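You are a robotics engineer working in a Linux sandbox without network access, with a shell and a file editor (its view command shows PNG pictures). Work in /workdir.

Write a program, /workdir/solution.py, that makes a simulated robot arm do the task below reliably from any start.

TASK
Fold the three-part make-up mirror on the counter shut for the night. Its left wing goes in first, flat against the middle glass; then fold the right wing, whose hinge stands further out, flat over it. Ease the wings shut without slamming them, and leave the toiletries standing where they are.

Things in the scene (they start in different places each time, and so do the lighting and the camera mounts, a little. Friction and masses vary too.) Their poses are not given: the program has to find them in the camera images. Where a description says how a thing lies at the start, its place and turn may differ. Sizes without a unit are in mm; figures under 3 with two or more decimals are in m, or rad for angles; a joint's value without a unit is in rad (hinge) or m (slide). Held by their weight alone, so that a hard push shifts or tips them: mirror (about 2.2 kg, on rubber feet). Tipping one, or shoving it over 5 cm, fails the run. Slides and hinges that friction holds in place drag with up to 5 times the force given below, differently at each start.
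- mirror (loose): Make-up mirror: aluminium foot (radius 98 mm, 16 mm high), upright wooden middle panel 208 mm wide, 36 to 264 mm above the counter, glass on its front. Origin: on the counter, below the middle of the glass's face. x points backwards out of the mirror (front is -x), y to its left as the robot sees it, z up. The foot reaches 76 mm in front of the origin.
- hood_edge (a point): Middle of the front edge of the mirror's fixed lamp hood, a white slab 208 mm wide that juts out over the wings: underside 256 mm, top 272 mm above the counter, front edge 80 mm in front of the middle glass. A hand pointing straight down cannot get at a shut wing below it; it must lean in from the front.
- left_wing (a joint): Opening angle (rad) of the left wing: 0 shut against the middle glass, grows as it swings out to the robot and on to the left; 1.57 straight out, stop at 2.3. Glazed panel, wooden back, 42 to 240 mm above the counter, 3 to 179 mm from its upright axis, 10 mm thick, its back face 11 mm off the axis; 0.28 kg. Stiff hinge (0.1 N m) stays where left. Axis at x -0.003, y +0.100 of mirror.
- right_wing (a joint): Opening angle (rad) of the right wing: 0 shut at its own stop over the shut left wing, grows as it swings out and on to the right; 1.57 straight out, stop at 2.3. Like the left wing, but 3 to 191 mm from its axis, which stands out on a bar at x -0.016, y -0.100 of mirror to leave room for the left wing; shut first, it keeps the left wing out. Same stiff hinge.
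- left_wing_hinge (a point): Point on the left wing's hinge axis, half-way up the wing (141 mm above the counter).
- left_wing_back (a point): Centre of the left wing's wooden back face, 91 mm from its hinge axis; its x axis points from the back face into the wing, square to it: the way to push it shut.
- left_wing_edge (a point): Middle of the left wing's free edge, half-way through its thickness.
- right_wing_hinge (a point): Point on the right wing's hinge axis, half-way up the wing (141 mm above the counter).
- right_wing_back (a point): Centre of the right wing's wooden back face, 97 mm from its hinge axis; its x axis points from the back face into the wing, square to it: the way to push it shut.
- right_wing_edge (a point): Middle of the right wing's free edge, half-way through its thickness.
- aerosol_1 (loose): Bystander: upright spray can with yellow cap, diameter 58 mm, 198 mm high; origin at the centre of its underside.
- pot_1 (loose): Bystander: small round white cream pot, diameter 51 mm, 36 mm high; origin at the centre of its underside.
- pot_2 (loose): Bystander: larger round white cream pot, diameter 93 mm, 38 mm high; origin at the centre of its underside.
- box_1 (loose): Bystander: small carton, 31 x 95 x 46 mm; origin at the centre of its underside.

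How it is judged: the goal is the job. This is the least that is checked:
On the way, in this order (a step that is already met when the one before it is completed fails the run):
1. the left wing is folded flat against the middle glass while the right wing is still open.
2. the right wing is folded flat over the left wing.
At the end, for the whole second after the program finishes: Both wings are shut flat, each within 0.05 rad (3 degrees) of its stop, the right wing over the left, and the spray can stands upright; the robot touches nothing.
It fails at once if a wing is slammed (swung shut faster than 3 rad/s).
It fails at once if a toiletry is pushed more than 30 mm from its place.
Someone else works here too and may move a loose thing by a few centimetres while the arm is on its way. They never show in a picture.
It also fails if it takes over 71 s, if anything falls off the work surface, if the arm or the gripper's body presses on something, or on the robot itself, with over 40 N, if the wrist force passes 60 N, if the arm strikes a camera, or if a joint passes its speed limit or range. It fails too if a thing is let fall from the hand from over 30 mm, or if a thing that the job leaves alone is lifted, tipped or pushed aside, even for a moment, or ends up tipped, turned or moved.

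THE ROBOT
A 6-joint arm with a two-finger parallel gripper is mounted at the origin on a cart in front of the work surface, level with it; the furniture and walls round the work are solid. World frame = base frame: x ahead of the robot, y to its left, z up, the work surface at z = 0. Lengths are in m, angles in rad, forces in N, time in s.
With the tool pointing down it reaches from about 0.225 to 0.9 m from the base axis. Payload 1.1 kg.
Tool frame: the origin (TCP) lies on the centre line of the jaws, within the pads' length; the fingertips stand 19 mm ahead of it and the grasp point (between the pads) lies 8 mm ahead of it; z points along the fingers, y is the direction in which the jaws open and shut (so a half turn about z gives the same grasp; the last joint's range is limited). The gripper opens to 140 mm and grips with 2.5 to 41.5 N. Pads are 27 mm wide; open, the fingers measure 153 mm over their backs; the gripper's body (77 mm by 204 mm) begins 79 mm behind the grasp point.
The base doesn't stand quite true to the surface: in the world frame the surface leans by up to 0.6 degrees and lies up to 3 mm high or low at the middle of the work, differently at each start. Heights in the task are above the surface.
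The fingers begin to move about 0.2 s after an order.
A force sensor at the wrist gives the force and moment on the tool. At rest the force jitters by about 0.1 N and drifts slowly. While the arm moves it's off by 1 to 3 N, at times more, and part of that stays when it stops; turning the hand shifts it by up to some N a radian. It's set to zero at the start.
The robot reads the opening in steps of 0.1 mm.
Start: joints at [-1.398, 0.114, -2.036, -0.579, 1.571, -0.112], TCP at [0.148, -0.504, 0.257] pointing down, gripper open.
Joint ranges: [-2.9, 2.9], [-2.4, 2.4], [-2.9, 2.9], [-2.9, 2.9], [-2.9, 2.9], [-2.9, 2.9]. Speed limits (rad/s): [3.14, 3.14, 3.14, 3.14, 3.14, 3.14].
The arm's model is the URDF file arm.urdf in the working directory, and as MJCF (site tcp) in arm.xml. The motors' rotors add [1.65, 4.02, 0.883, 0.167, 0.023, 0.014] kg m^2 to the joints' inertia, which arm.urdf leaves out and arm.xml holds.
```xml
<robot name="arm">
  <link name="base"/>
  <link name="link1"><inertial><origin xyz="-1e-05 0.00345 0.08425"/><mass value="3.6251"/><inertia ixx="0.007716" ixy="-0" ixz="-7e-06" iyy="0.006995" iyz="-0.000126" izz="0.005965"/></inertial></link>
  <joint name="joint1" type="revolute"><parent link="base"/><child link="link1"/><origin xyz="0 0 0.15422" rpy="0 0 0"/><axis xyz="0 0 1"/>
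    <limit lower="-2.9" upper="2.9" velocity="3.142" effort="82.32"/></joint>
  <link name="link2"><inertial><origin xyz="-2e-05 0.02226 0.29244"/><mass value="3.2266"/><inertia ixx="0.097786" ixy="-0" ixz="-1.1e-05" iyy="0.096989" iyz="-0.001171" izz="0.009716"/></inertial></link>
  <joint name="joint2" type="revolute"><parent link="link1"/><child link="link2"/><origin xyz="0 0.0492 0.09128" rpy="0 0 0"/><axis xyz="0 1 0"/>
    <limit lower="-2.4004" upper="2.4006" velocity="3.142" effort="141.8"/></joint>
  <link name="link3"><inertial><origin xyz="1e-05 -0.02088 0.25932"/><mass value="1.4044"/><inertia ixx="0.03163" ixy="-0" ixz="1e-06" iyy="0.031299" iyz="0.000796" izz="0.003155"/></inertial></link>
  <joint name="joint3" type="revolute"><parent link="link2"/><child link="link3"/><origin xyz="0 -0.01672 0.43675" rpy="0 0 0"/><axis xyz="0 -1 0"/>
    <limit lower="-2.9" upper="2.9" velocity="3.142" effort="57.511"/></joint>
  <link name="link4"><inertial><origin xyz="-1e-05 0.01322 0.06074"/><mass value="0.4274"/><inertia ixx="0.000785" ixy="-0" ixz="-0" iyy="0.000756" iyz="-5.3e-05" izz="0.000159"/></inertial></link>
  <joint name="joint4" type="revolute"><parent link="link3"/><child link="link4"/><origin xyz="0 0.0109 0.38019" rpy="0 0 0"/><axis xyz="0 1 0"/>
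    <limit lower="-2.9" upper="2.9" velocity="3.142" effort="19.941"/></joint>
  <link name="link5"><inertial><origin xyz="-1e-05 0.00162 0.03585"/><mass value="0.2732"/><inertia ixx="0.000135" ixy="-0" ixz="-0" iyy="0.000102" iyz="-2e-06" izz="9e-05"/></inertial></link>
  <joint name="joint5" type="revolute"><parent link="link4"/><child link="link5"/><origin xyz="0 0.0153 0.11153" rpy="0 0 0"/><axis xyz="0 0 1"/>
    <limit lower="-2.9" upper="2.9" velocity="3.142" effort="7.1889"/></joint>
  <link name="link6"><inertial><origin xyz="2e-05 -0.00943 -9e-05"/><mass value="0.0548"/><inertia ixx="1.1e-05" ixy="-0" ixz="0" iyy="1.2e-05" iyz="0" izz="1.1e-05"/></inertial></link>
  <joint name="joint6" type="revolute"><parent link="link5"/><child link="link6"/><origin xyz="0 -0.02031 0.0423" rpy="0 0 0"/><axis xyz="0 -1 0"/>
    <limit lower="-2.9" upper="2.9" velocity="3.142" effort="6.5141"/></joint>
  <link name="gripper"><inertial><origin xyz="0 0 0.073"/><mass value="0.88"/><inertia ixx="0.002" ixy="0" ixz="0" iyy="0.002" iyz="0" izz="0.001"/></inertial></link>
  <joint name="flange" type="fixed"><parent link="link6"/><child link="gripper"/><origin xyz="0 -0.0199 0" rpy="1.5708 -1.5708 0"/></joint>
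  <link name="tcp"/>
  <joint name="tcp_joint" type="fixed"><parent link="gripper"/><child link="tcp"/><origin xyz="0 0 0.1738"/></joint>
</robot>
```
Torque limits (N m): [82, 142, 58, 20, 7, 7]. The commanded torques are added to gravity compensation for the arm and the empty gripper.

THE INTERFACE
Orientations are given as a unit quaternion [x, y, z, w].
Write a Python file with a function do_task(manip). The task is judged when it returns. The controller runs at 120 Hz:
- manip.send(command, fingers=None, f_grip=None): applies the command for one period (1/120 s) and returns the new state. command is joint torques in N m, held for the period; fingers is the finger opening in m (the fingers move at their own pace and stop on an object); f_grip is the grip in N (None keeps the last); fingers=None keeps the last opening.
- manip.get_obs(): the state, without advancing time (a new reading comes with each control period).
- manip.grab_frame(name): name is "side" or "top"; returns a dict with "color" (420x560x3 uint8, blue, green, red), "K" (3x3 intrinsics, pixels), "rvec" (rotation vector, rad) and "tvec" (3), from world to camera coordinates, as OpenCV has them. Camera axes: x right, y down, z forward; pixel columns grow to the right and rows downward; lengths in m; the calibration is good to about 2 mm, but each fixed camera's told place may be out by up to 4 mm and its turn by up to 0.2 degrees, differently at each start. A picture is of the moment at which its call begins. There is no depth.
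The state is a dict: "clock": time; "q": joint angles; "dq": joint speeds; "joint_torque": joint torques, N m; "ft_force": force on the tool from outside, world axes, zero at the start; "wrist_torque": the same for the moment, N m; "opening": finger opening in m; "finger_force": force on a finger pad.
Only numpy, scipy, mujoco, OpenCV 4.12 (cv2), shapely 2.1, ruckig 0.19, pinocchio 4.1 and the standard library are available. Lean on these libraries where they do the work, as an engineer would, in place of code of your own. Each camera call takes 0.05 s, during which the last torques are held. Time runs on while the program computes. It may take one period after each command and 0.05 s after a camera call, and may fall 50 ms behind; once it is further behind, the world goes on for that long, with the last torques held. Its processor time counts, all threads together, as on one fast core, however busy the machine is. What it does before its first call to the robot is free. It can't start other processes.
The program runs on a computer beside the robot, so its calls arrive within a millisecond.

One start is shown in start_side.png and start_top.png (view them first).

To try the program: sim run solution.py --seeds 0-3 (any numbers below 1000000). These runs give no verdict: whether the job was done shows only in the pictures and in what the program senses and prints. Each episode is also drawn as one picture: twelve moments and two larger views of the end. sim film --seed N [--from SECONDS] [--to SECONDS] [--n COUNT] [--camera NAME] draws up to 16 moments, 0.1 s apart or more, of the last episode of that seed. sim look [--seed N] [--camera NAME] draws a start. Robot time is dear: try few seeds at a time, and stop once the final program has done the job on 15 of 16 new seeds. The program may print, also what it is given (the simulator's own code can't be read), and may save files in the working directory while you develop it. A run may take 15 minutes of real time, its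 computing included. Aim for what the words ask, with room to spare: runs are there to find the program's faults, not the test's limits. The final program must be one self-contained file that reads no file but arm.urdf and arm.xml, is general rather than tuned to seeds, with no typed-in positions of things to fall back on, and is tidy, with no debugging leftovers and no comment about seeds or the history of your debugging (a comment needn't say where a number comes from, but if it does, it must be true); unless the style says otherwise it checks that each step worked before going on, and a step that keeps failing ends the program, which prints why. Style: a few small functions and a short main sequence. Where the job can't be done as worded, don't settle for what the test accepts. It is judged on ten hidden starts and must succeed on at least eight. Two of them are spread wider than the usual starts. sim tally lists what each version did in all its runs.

View /workdir/start_side.png

View /workdir/start_top.png

```bash
cd /workdir; ls -la; cat arm.xml; sim --help; nproc; python -c "import matplotlib"
```

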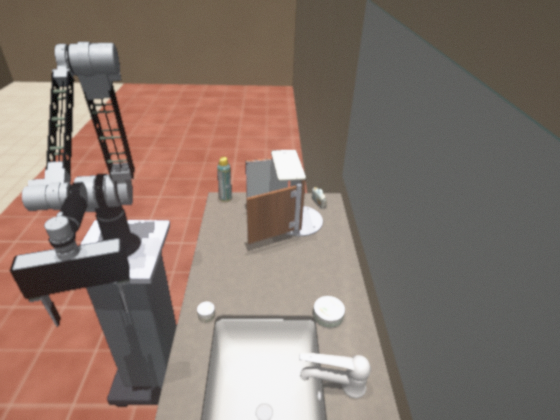

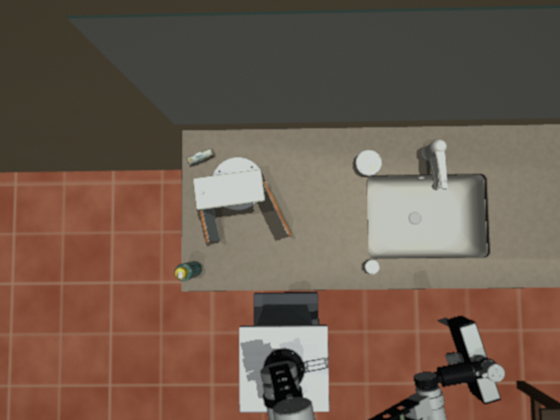

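```text
total 576
drwxr-xr-x  3 agent agent   4096 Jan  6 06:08 .
drwxr-xr-x 23 root  root    4096 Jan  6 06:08 ..
-rw-r--r--  1 agent agent   3032 Jan  1  1970 arm.urdf
-rw-r--r--  1 agent agent   2071 Jan  1  1970 arm.xml
drwxr-xr-x  2 agent agent   4096 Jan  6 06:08 pics
-rw-r--r--  1 agent agent 318863 Jan  1  1970 start_side.png
-rw-r--r--  1 agent agent 248531 Jan  1  1970 start_top.png
<mujoco model="arm">
  <compiler angle="radian" eulerseq="XYZ"/>
  <worldbody>
    <body name="link1" pos="0 0 0.15422" euler="0 0 0">
      <joint name="joint1" axis="0 0 1" range="-2.9 2.9" armature="1.65"/>
      <inertial pos="-1e-05 0.00345 0.08425" mass="3.6251" fullinertia="0.007716 0.006995 0.005965 -0 -7e-06 -0.000126"/>
      <body name="link2" pos="0 0.0492 0.09128" euler="0 0 0">
        <joint name="joint2" axis="0 1 0" range="-2.4004 2.4006" armature="4.02"/>
        <inertial pos="-2e-05 0.02226 0.29244" mass="3.2266" fullinertia="0.097786 0.096989 0.009716 -0 -1.1e-05 -0.001171"/>
        <body name="link3" pos="0 -0.01672 0.43675" euler="0 0 0">
          <joint name="joint3" axis="0 -1 0" range="-2.9 2.9" armature="0.883"/>
          <inertial pos="1e-05 -0.02088 0.25932" mass="1.4044" fullinertia="0.03163 0.031299 0.003155 -0 1e-06 0.000796"/>
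          <body name="link4" pos="0 0.0109 0.38019" euler="0 0 0">
            <joint name="joint4" axis="0 1 0" range="-2.9 2.9" armature="0.167"/>
            <inertial pos="-1e-05 0.01322 0.06074" mass="0.4274" fullinertia="0.000785 0.000756 0.000159 -0 -0 -5.3e-05"/>
            <body name="link5" pos="0 0.0153 0.11153" euler="0 0 0">
              <joint name="joint5" axis="0 0 1" range="-2.9 2.9" armature="0.0232"/>
              <inertial pos="-1e-05 0.00162 0.03585" mass="0.2732" fullinertia="0.000135 0.000102 9e-05 -0 -0 -2e-06"/>
              <body name="link6" pos="0 -0.02031 0.0423" euler="0 0 0">
                <joint name="joint6" axis="0 -1 0" range="-2.9 2.9" armature="0.0136"/>
                <inertial pos="2e-05 -0.00943 -9e-05" mass="0.0548" fullinertia="1.1e-05 1.2e-05 1.1e-05 -0 0 0"/>
                <body name="gripper" pos="0 -0.0199 0" euler="1.5708 -1.5708 0">
                  <inertial pos="0 0 0.073" mass="0.88" diaginertia="0.002 0.002 0.001"/>
                  <site name="tcp" pos="0 0 0.1738"/>
                </body>
              </body>
            </body>
          </body>
        </body>
      </body>
    </body>
  </worldbody>
</mujoco>usage: sim [-h] {run,look,film,tally} ...

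positional arguments:
  {run,look,film,tally}

options:
  -h, --help            show this help message and exit
4
Traceback (most recent call last):
  File "<string>", line 1, in <module>
    import matplotlib
ModuleNotFoundError: No module named 'matplotlib'
```

```bash
cd /workdir; sim run --help; sim look --help; sim film --help; sim tally; ls pics; sim look --seed 1; ls pics
```

```text
usage: sim run [-h] [--seeds SEEDS] [--film] program

positional arguments:
  program

options:
  -h, --help     show this help message and exit
  --seeds SEEDS
  --film
usage: sim look [-h] [--seed SEED] [--camera CAMERA]

options:
  -h, --help       show this help message and exit
  --seed SEED
  --camera CAMERA
usage: sim film [-h] [--seed SEED] [--from START] [--to STOP] [--n N]
                [--camera CAMERA]

options:
  -h, --help       show this help message and exit
  --seed SEED
  --from START
  --to STOP
  --n N
  --camera CAMERA
no runs yet
picture: /workdir/pics/look_1.png
look_1.png
```

View /workdir/pics/look_1.png

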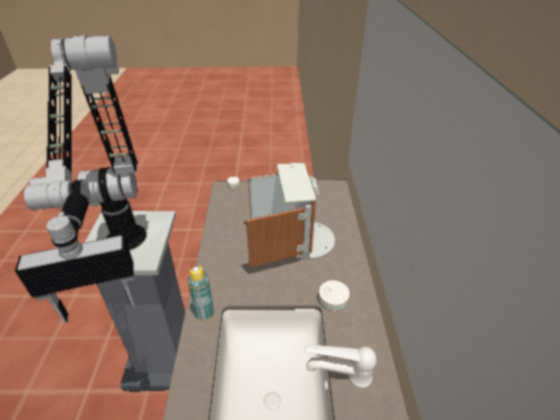

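```bash
cd /workdir; mkdir -p dev data; cat > dev/grab.py <<'E'
import numpy as np, pickle, os, glob
def do_task(manip):
    o=manip.get_obs()
    d={n:manip.grab_frame(n) for n in("top","side")}
    d['top2']=manip.grab_frame('top')
    k=len(glob.glob('/workdir/data/f*.pkl'))
    import time
    name='data/f%d_%d.pkl'%(k,int(abs(d['top']['tvec'][0])*1e6))
    pickle.dump(d,open(name,'wb'))
    print(name,o)
    for n in('top','side'): print(d[n]['K'],d[n]['rvec'],d[n]['tvec'])
E
sim run dev/grab.py --seeds 0-11 | cut -c1-300| head -150; ls data pics
```

```text
seed 0: ran (1.45 s)
  peaks (forces smoothed over 0.04 s; joint_speed as a share of its limit): {'wrist_N': 0.08, 'joint_speed': 0.0}
  printed:
    data/f3_6808.pkl {'clock': 0.0, 'q': array([-1.3980188 ,  0.11445636, -2.03693458, -0.57778232,  1.57080215,
           -0.11205322]), 'dq': array([ 0.00188589, -0.00109018, -0.00380827, -0.00157807, -0.00313859,
           -0.00012302]), 'joint_torque': array([-1.24994275e-02, -1.26203429e+01,  1.02666355e+01, -2.15598122e+00,
           -6.11229145e-03,  6.81610970e-03]), 'ft_force': array([0., 0., 0.]), 'wrist_torque': array([-4.96448958e-05, -6.98519544e-04,  4.22541737e-04]), 'finger_force': 0.0, 'opening': 0.139668}
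    [[403.77191726   0.         282.96835493]
     [  0.         403.77191726 211.96154635]
     [  0.           0.           1.        ]] [ 2.1895939  -2.18090247  0.06926133] [-0.00680881  0.58562553  1.44653055]
    [[388.4281317    0.         274.6760971 ]
     [  0.         388.4281317  209.91793667]
     [  0.           0.           1.        ]] [ 2.21278087 -0.04092261 -0.00437607] [-0.55493966  0.13750467  1.42855087]
seed 1: ran (1.45 s)
  peaks (forces smoothed over 0.04 s; joint_speed as a share of its limit): {'wrist_N': 0.08, 'joint_speed': 0.0}
  printed:
    data/f0_14653.pkl {'clock': 0.0, 'q': array([-1.39800174,  0.11448275, -2.03696618, -0.57780824,  1.57080324,
           -0.11198755]), 'dq': array([-0.00070735,  0.00073817, -0.00325588, -0.00017761,  0.00407839,
            0.00315343]), 'joint_torque': array([  0.12213254, -12.71603601,  10.24636857,  -2.14905669,
             0.02098832,   0.01601546]), 'ft_force': array([0., 0., 0.]), 'wrist_torque': array([0.00809624, 0.00539718, 0.00305075]), 'finger_force': 0.0, 'opening': 0.139668}
    [[403.77191726   0.         282.96835493]
     [  0.         403.77191726 211.96154635]
     [  0.           0.           1.        ]] [ 2.18671242 -2.22906756  0.04703514] [-0.01465334  0.55216963  1.45912313]
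    [[388.4281317    0.         274.6760971 ]
     [  0.         388.4281317  209.91793667]
     [  0.           0.           1.        ]] [ 2.24945508 -0.01519678 -0.016043  ] [-0.55692431  0.10493659  1.45003359]
seed 2: ran (1.45 s)
  peaks (forces smoothed over 0.04 s; joint_speed as a share of its limit): {'wrist_N': 0.07, 'joint_speed': 0.0}
  printed:
    data/f1_111.pkl {'clock': 0.0, 'q': array([-1.39795868,  0.11447917, -2.0369543 , -0.57778399,  1.57078349,
           -0.11196786]), 'dq': array([-0.00117533, -0.00160352,  0.0023328 ,  0.00133618,  0.00226108,
           -0.00288052]), 'joint_torque': array([-4.34871012e-02, -1.26415812e+01,  1.02725116e+01, -2.15731444e+00,
           -6.50579769e-03, -1.23577927e-02]), 'ft_force': array([0., 0., 0.]), 'wrist_torque': array([-0.00012429,  0.00117621,  0.00088697]), 'finger_force': 0.0, 'opening': 0.139668}
    [[403.77191726   0.         282.96835493]
     [  0.         403.77191726 211.96154635]
     [  0.           0.           1.        ]] [ 2.15072679 -2.21503362  0.06039543] [-1.11374462e-04  5.68800679e-01  1.46885361e+00]
    [[388.4281317    0.         274.6760971 ]
     [  0.         388.4281317  209.91793667]
     [  0.           0.           1.        ]] [ 2.20418290e+00 -2.91496237e-02 -2.13107122e-03] [-0.57236399  0.15426495  1.43833945]
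seed 3: ran (1.45 s)
  peaks (forces smoothed over 0.04 s; joint_speed as a share of its limit): {'wrist_N': 0.07, 'joint_speed': 0.0}
  printed:
    data/f2_8302.pkl {'clock': 0.0, 'q': array([-1.39797839,  0.11447866, -2.03697464, -0.57778807,  1.57084944,
           -0.1120007 ]), 'dq': array([-0.00179366,  0.00195064,  0.00035844,  0.0020803 , -0.00075361,
           -0.00200469]), 'joint_torque': array([-1.32387682e-01, -1.27517878e+01,  1.02343943e+01, -2.13326615e+00,
           -5.11256428e-03, -2.58039853e-03]), 'ft_force': array([0., 0., 0.]), 'wrist_torque': array([-0.00637372,  0.0009983 ,  0.00485885]), 'finger_force': 0.0, 'opening': 0.139668}
    [[403.77191726   0.         282.96835493]
     [  0.         403.77191726 211.96154635]
     [  0.           0.           1.        ]] [ 2.17337567 -2.20127442  0.05865288] [-0.00830287  0.56391566  1.46443493]
    [[388.4281317    0.         274.6760971 ]
     [  0.         388.4281317  209.91793667]
     [  0.           0.           1.        ]] [2.22306508 0.00526409 0.04177331] [-0.57486642  0.10328057  1.42893672]
seed 4: ran (1.45 s)
  peaks (forces smoothed over 0.04 s; joint_speed as a share of its limit): {'wrist_N': 0.06, 'joint_speed': 0.0}
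  printed:
    data/f5_9437.pkl {'clock': 0.0, 'q': array([-1.39799454,  0.11448496, -2.03695614, -0.57776911,  1.57080956,
           -0.11200214]), 'dq': array([-0.00039985,  0.00096499, -0.00111791, -0.00169539, -0.00174393,
            0.0007655 ]), 'joint_torque': array([ 9.35577833e-02, -1.27699092e+01,  1.02234717e+01, -2.14382062e+00,
           -1.36276877e-02, -9.29036100e-03]), 'ft_force': array([0., 0., 0.]), 'wrist_torque': array([ 0.00113065, -0.00211469,  0.0098957 ]), 'finger_force': 0.0, 'opening': 0.139668}
    [[403.77191726   0.         282.96835493]
     [  0.         403.77191726 211.96154635]
     [  0.           0.           1.        ]] [ 2.1589683  -2.22761769  0.08053562] [-0.0094371   0.59308333  1.44282054]
    [[388.4281317    0.         274.6760971 ]
     [  0.         388.4281317  209.91793667]
     [  0.           0.           1.        ]] [ 2.23418817 -0.00390196  0.01895642] [-0.57675978  0.12139155  1.43686161]
seed 5: ran (1.45 s)
  peaks (forces smoothed over 0.04 s; joint_speed as a share of its limit): {'wrist_N': 0.07, 'joint_speed': 0.0}
  printed:
    data/f6_9649.pkl {'clock': 0.0, 'q': array([-1.3979818 ,  0.11445156, -2.03696897, -0.57782427,  1.5708193 ,
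           -0.11203364]), 'dq': array([ 0.00102945,  0.00403508, -0.00188061, -0.00336442,  0.00114212,
           -0.00018373]), 'joint_torque': array([-3.07265519e-02, -1.26549449e+01,  1.02634042e+01, -2.14426809e+00,
           -2.49146755e-02,  7.89193438e-03]), 'ft_force': array([0., 0., 0.]), 'wrist_torque': array([-0.00952353, -0.00334953, -0.00081249]), 'finger_force': 0.0, 'opening': 0.139668}
    [[403.77191726   0.         282.96835493]
     [  0.         403.77191726 211.96154635]
     [  0.           0.           1.        ]] [ 2.16001663 -2.20090828  0.07580803] [-0.00964903  0.5764991   1.46403667]
    [[388.4281317    0.         274.6760971 ]
     [  0.         388.4281317  209.91793667]
     [  0.           0.           1.        ]] [ 2.20334448 -0.00751835 -0.01907861] [-0.55429603  0.13738138  1.44670374]
seed 6: ran (1.45 s)
  peaks (forces smoothed over 0.04 s; joint_speed as a share of its limit): {'wrist_N': 0.07, 'joint_speed': 0.0}
  printed:
    data/f4_38550.pkl {'clock': 0.0, 'q': array([-1.39802698,  0.11445179, -2.03696615, -0.57779922,  1.57076883,
           -0.11197192]), 'dq': array([-0.00201741,  0.00331038,  0.00022524, -0.00198916, -0.00121449,
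            0.00104582]), 'joint_torque': array([ 8.33378793e-02, -1.27136503e+01,  1.02490057e+01, -2.13104198e+00,
            1.86132894e-02,  7.70923787e-03]), 'ft_force': array([0., 0., 0.]), 'wrist_torque': array([ 0.00117793, -0.0063733 ,  0.00439463]), 'finger_force': 0.0, 'opening': 0.139668}
    [[403.77191726   0.         282.96835493]
     [  0.         403.77191726 211.96154635]
     [  0.           0.           1.        ]] [ 2.21550896 -2.16534431  0.05239389] [-0.0385505   0.56442001  1.47801162]
    [[388.4281317    0.         274.6760971 ]
     [  0.         388.4281317  209.91793667]
     [  0.           0.           1.        ]] [ 2.22092947 -0.01799831  0.00514529] [-0.56608775  0.13434471  1.44884943]
seed 7: ran (1.45 s)
  peaks (forces smoothed over 0.04 s; joint_speed as a share of its limit): {'wrist_N': 0.07, 'joint_speed': 0.0}
  printed:
    data/f7_34686.pkl {'clock': 0.0, 'q': array([-1.39800787,  0.1144797 , -2.03697434, -0.57783425,  1.570818  ,
           -0.11202547]), 'dq': array([-0.00148476,  0.00021859,  0.00014598,  0.00032045,  0.00309899,
           -0.00228981]), 'joint_torque': array([ -0.08803903, -12.6266688 ,  10.26140173,  -2.11880389,
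            -0.02241131,  -0.02388718]), 'ft_force': array([0., 0., 0.]), 'wrist_torque': array([ 0.00751045, -0.00261783, -0.00693443]), 'finger_force': 0.0, 'opening': 0.139668}
    [[403.77191726   0.         282.96835493]
     [  0.         403.77191726 211.96154635]
     [  0.           0.           1.        ]] [ 2.18608486 -2.22200501  0.07823012] [-0.03468666  0.56047072  1.44658278]
    [[388.4281317    0.         274.6760971 ]
     [  0.         388.4281317  209.91793667]
     [  0.           0.           1.        ]] [2.19416521 0.01147128 0.02462274] [-0.56153889  0.11548535  1.43669654]
seed 8: ran (1.45 s)
  peaks (forces smoothed over 0.04 s; joint_speed as a share of its limit): {'wrist_N': 0.07, 'joint_speed': 0.0}
  printed:
    data/f10_12053.pkl {'clock': 0.0, 'q': array([-1.39799678,  0.11446834, -2.03700793, -0.57777208,  1.57082864,
           -0.11196426]), 'dq': array([-1.28620077e-03,  1.29183918e-03,  1.27475501e-04,  3.39470318e-05,
            6.36177336e-05,  7.94142603e-04]), 'joint_torque': array([ 5.67875069e-02, -1.27776129e+01,  1.02013298e+01, -2.11249772e+00,
           -1.80288426e-02, -5.98045527e-03]), 'ft_force': array([0., 0., 0.]), 'wrist_torque': array([-0.00713961,  0.00250045,  0.00151614]), 'finger_force': 0.0, 'opening': 0.139668}
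    [[403.77191726   0.         282.96835493]
     [  0.         403.77191726 211.96154635]
     [  0.           0.           1.        ]] [ 2.15888381 -2.21969441  0.09823873] [-0.0120536   0.58057366  1.45397618]
    [[388.4281317    0.         274.6760971 ]
     [  0.         388.4281317  209.91793667]
     [  0.           0.           1.        ]] [ 2.24123578 -0.03813493 -0.00753759] [-0.58245566  0.12177903  1.43323617]
seed 9: ran (1.45 s)
  peaks (forces smoothed over 0.04 s; joint_speed as a share of its limit): {'wrist_N': 0.07, 'joint_speed': 0.0}
  printed:
    data/f11_6056.pkl {'clock': 0.0, 'q': array([-1.39797019,  0.11445023, -2.03692241, -0.57774263,  1.57076945,
           -0.11198408]), 'dq': array([-0.00266861, -0.00111015, -0.00115718, -0.00025064,  0.00062972,
           -0.00191871]), 'joint_torque': array([  0.10265052, -12.78638533,  10.21747746,  -2.15768008,
            -0.01408527,   0.0225032 ]), 'ft_force': array([0., 0., 0.]), 'wrist_torque': array([ 0.00154403, -0.00382617, -0.00362035]), 'finger_force': 0.0, 'opening': 0.139668}
    [[403.77191726   0.         282.96835493]
     [  0.         403.77191726 211.96154635]
     [  0.           0.           1.        ]] [ 2.19181967 -2.16862893  0.06708728] [-0.00605605  0.576729    1.46240942]
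    [[388.4281317    0.         274.6760971 ]
     [  0.         388.4281317  209.91793667]
     [  0.           0.           1.        ]] [2.21283628 0.00240495 0.00826745] [-0.57575976  0.12212055  1.44957142]
seed 10: ran (1.45 s)
  peaks (forces smoothed over 0.04 s; joint_speed as a share of its limit): {'wrist_N': 0.07, 'joint_speed': 0.0}
  printed:
    data/f8_23930.pkl {'clock': 0.0, 'q': array([-1.39799955,  0.11450549, -2.03696667, -0.57776984,  1.57081639,
           -0.11202128]), 'dq': array([ 1.22697676e-03,  1.18709900e-03,  2.27491299e-03, -1.28219923e-03,
            9.24254777e-04,  5.62316921e-05]), 'joint_torque': array([ 6.27124905e-02, -1.26876789e+01,  1.02454925e+01, -2.13354669e+00,
            2.36140095e-02,  7.35812324e-04]), 'ft_force': array([0., 0., 0.]), 'wrist_torque': array([-0.00670449,  0.00431667,  0.00368298]), 'finger_force': 0.0, 'opening': 0.139668}
    [[403.77191726   0.         282.96835493]
     [  0.         403.77191726 211.96154635]
     [  0.           0.           1.        ]] [ 2.16755539 -2.23044753  0.07137038] [-0.02393096  0.56882403  1.48019715]
    [[388.4281317    0.         274.6760971 ]
     [  0.         388.4281317  209.91793667]
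     [  0.           0.           1.        ]] [2.21055613 0.02885077 0.0064281 ] [-0.55810495  0.12234544  1.42130271]
seed 11: ran (1.45 s)
  peaks (forces smoothed over 0.04 s; joint_speed as a share of its limit): {'wrist_N': 0.07, 'joint_speed': 0.0}
  printed:
    data/f9_20388.pkl {'clock': 0.0, 'q': array([-1.3979642 ,  0.1144781 , -2.03699444, -0.57785244,  1.57082355,
           -0.11196652]), 'dq': array([ 0.00155715, -0.00091845, -0.00340068, -0.00318448, -0.00057037,
           -0.00097735]), 'joint_torque': array([-2.65845826e-02, -1.28285882e+01,  1.01798496e+01, -2.11091741e+00,
           -2.91281609e-06, -3.61813088e-02]), 'ft_force': array([0., 0., 0.]), 'wrist_torque': array([ 0.00438711, -0.00810843, -0.00724158]), 'finger_force': 0.0, 'opening': 0.139668}
data:
f0_14653.pkl
f10_12053.pkl
f11_6056.pkl
f1_111.pkl
f2_8302.pkl
f3_6808.pkl
f4_38550.pkl
f5_9437.pkl
f6_9649.pkl
f7_34686.pkl
f8_23930.pkl
f9_20388.pkl

pics:
look_1.png
```

```bash
cd /workdir; i=0; for f in f3_6808 f0_14653 f1_111 f2_8302 f5_9437 f6_9649 f4_38550 f7_34686 f10_12053 f11_6056 f8_23930 f9_20388; do mv data/$f.pkl data/s$i.pkl; i=$((i+1)); done
cat > dev/m.py <<'E'
import pickle,cv2,numpy as np
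T=[];S=[]
for i in range(12):
    d=pickle.load(open(f'data/s{i}.pkl','rb'))
    T.append(cv2.resize(d['top']['color'][100:320,140:420],None,fx=1.8,fy=1.8,interpolation=cv2.INTER_CUBIC))
    S.append(cv2.resize(d['side']['color'][120:340,150:400],None,fx=2,fy=2,interpolation=cv2.INTER_CUBIC))
    if i==0:
        for n in('top','side'):
            R=cv2.Rodrigues(d[n]['rvec'])[0];print(-R.T@d[n]['tvec'])
        print(np.std(d['top']['color'].astype(float)-d['top2']['color']))
for n,L in(('T',T),('S',S)):
    cv2.imwrite(f'pics/m{n}.png',np.vstack([np.hstack(L[i:i+4]) for i in(0,4,8)]))
E
python dev/m.py
```

View /workdir/pics/mT.png

View /workdir/pics/mS.png

```text
[ 0.48701826 -0.0104781   1.48261852]
[ 0.54228194 -1.07692182  0.95592512]
0.9772366632932119
```

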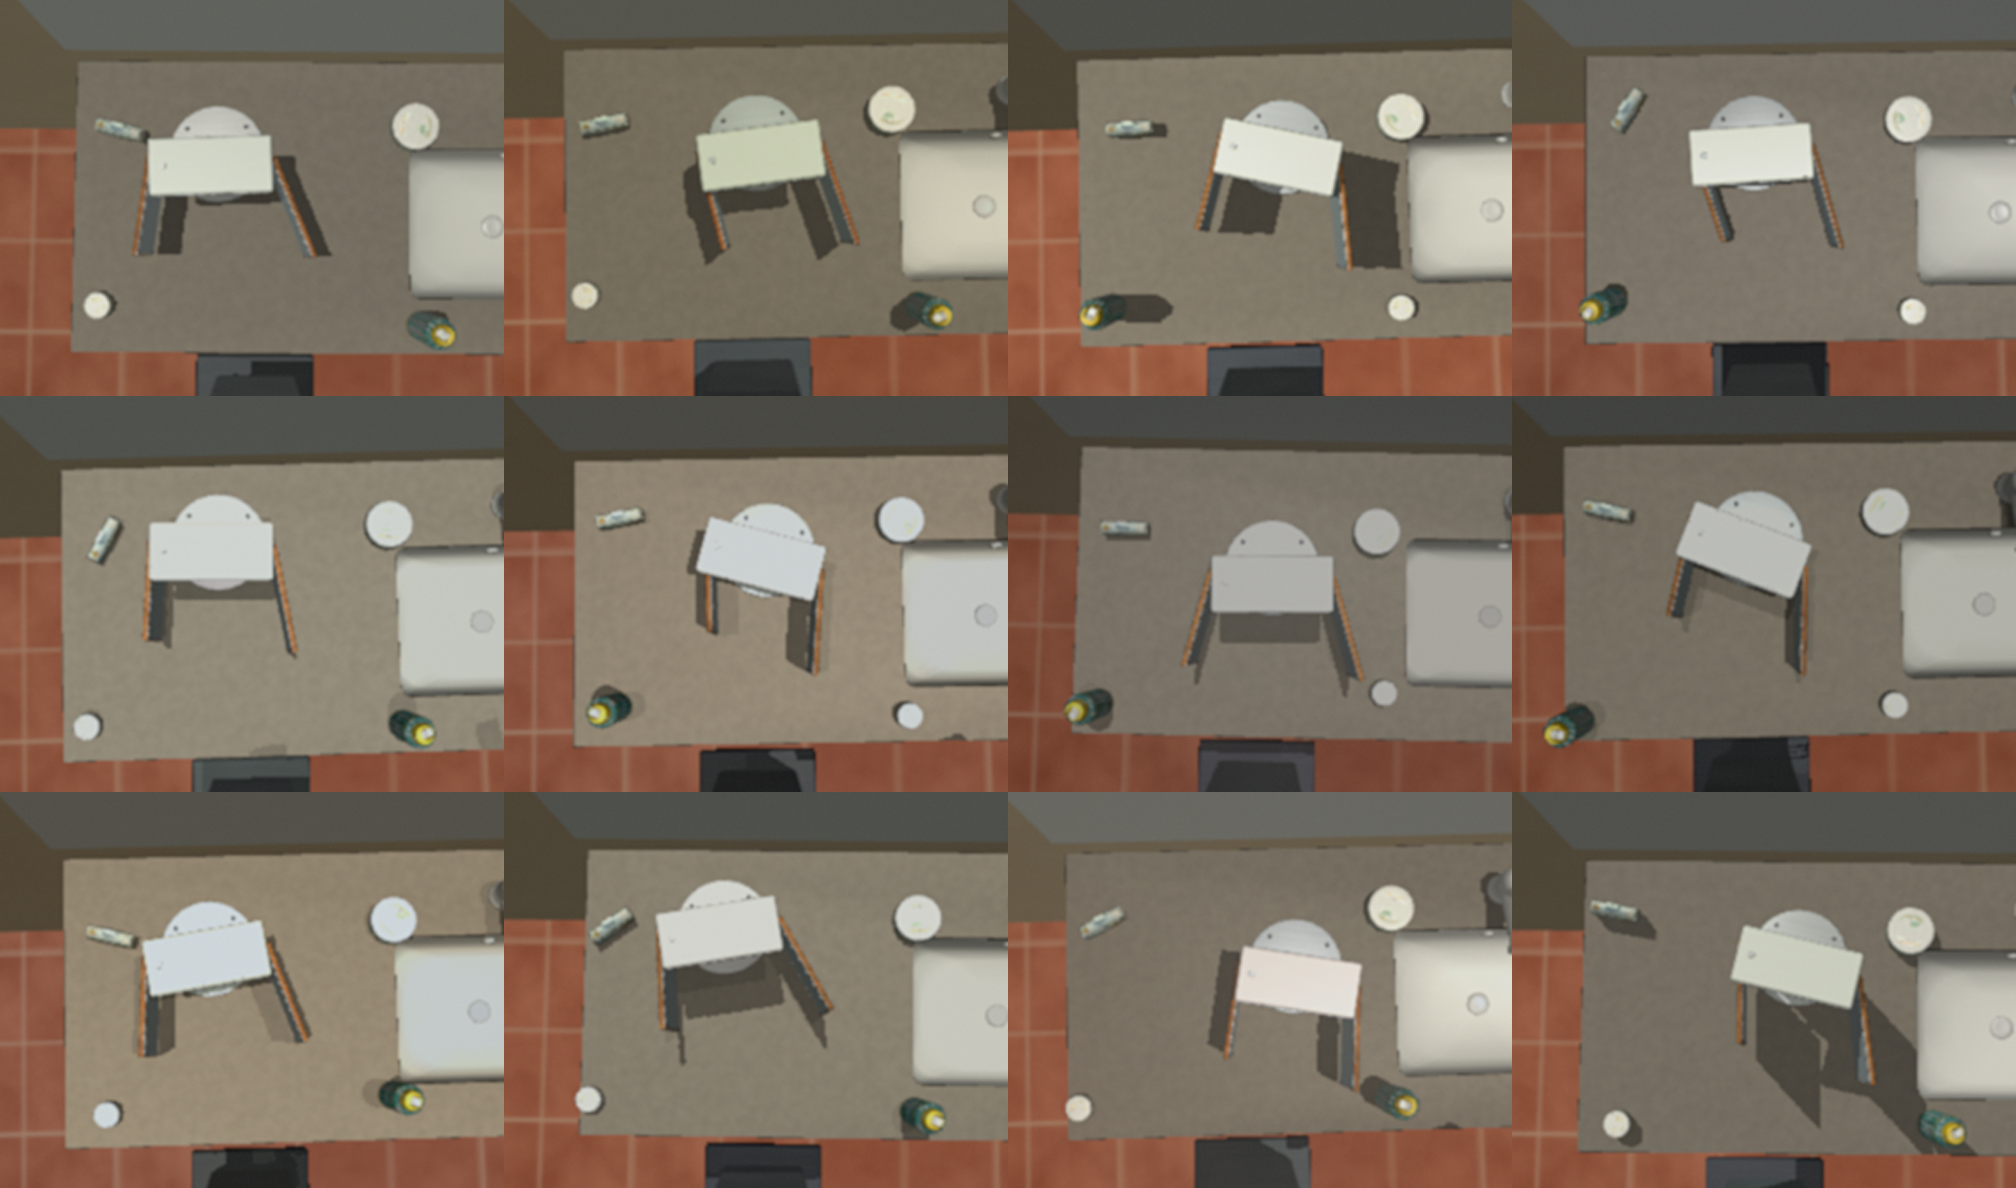

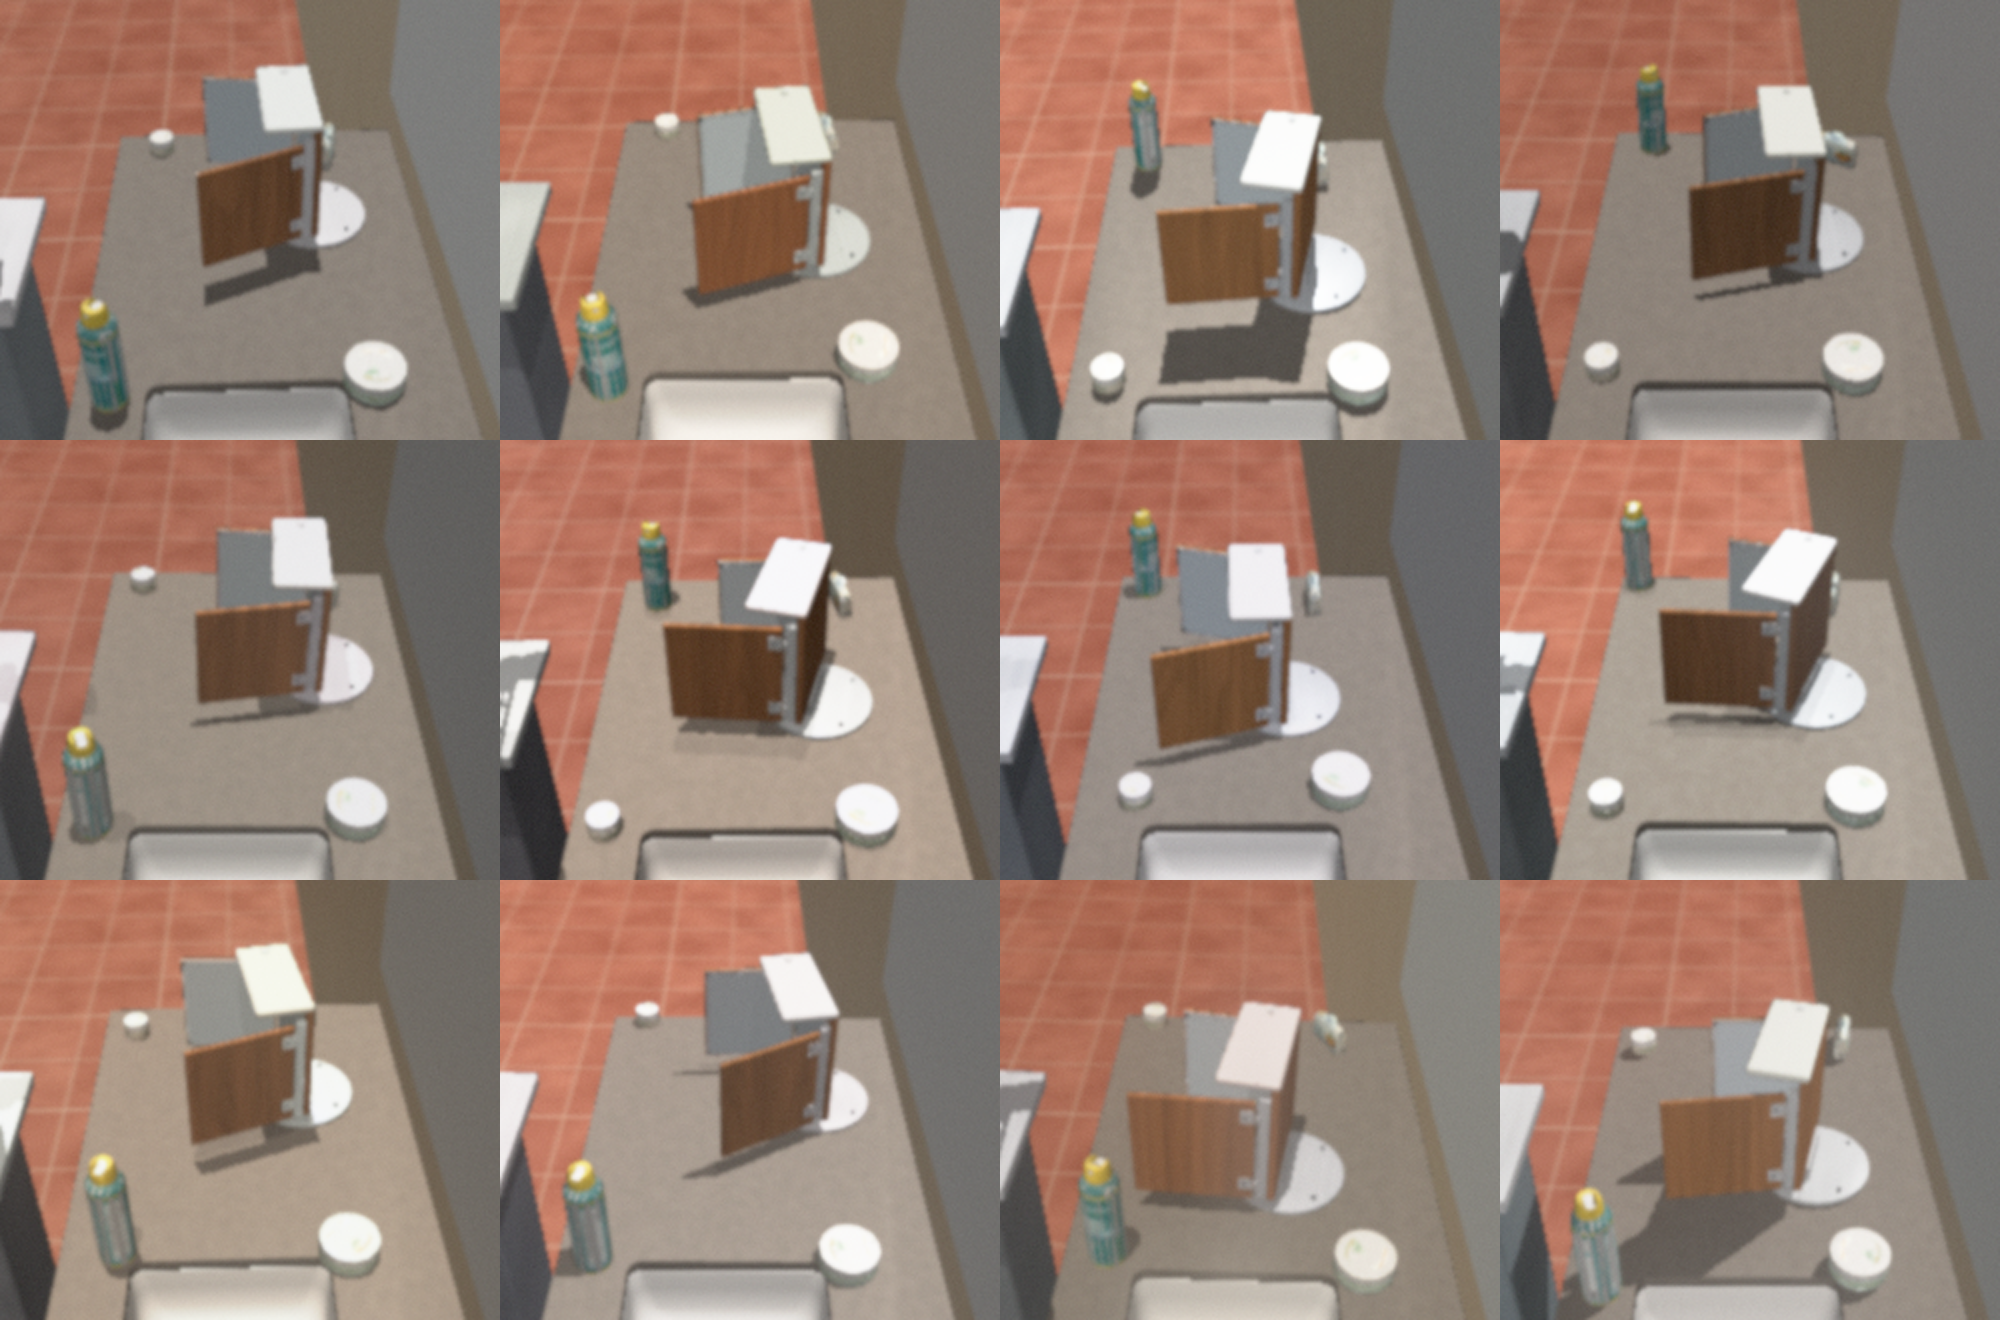

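```bash
cd /workdir; cat > dev/z.py <<'E'
import pickle,cv2,numpy as np
d=pickle.load(open('data/s2.pkl','rb'))
a=cv2.resize(d['side']['color'][150:350,0:200],None,fx=4,fy=4,interpolation=cv2.INTER_CUBIC)
b=cv2.resize(d['top']['color'][287:420,390:523],(800,800),interpolation=cv2.INTER_CUBIC)
cv2.imwrite('pics/z.png',np.hstack([a,b]))
def rect(f,z,res=.001):
    R=cv2.Rodrigues(f['rvec'])[0]
    H=f['K']@np.c_[R[:,0],R[:,1],R[:,2]*z+f['tvec']]@np.array([[0,-res,.75],[-res,0,.35],[0,0,1]])
    return cv2.warpPerspective(f['color'],H,(600,500),flags=cv2.INTER_CUBIC|cv2.WARP_INVERSE_MAP)
rows=[]
for s in(4,5):
    d=pickle.load(open(f'data/s{s}.pkl','rb'))
    rows.append(np.hstack([rect(d['top'],.272),rect(d['side'],.272),rect(d['top'],.24)]))
cv2.imwrite('pics/r.png',np.vstack(rows))
E
python dev/z.py
```

View /workdir/pics/z.png

View /workdir/pics/r.png

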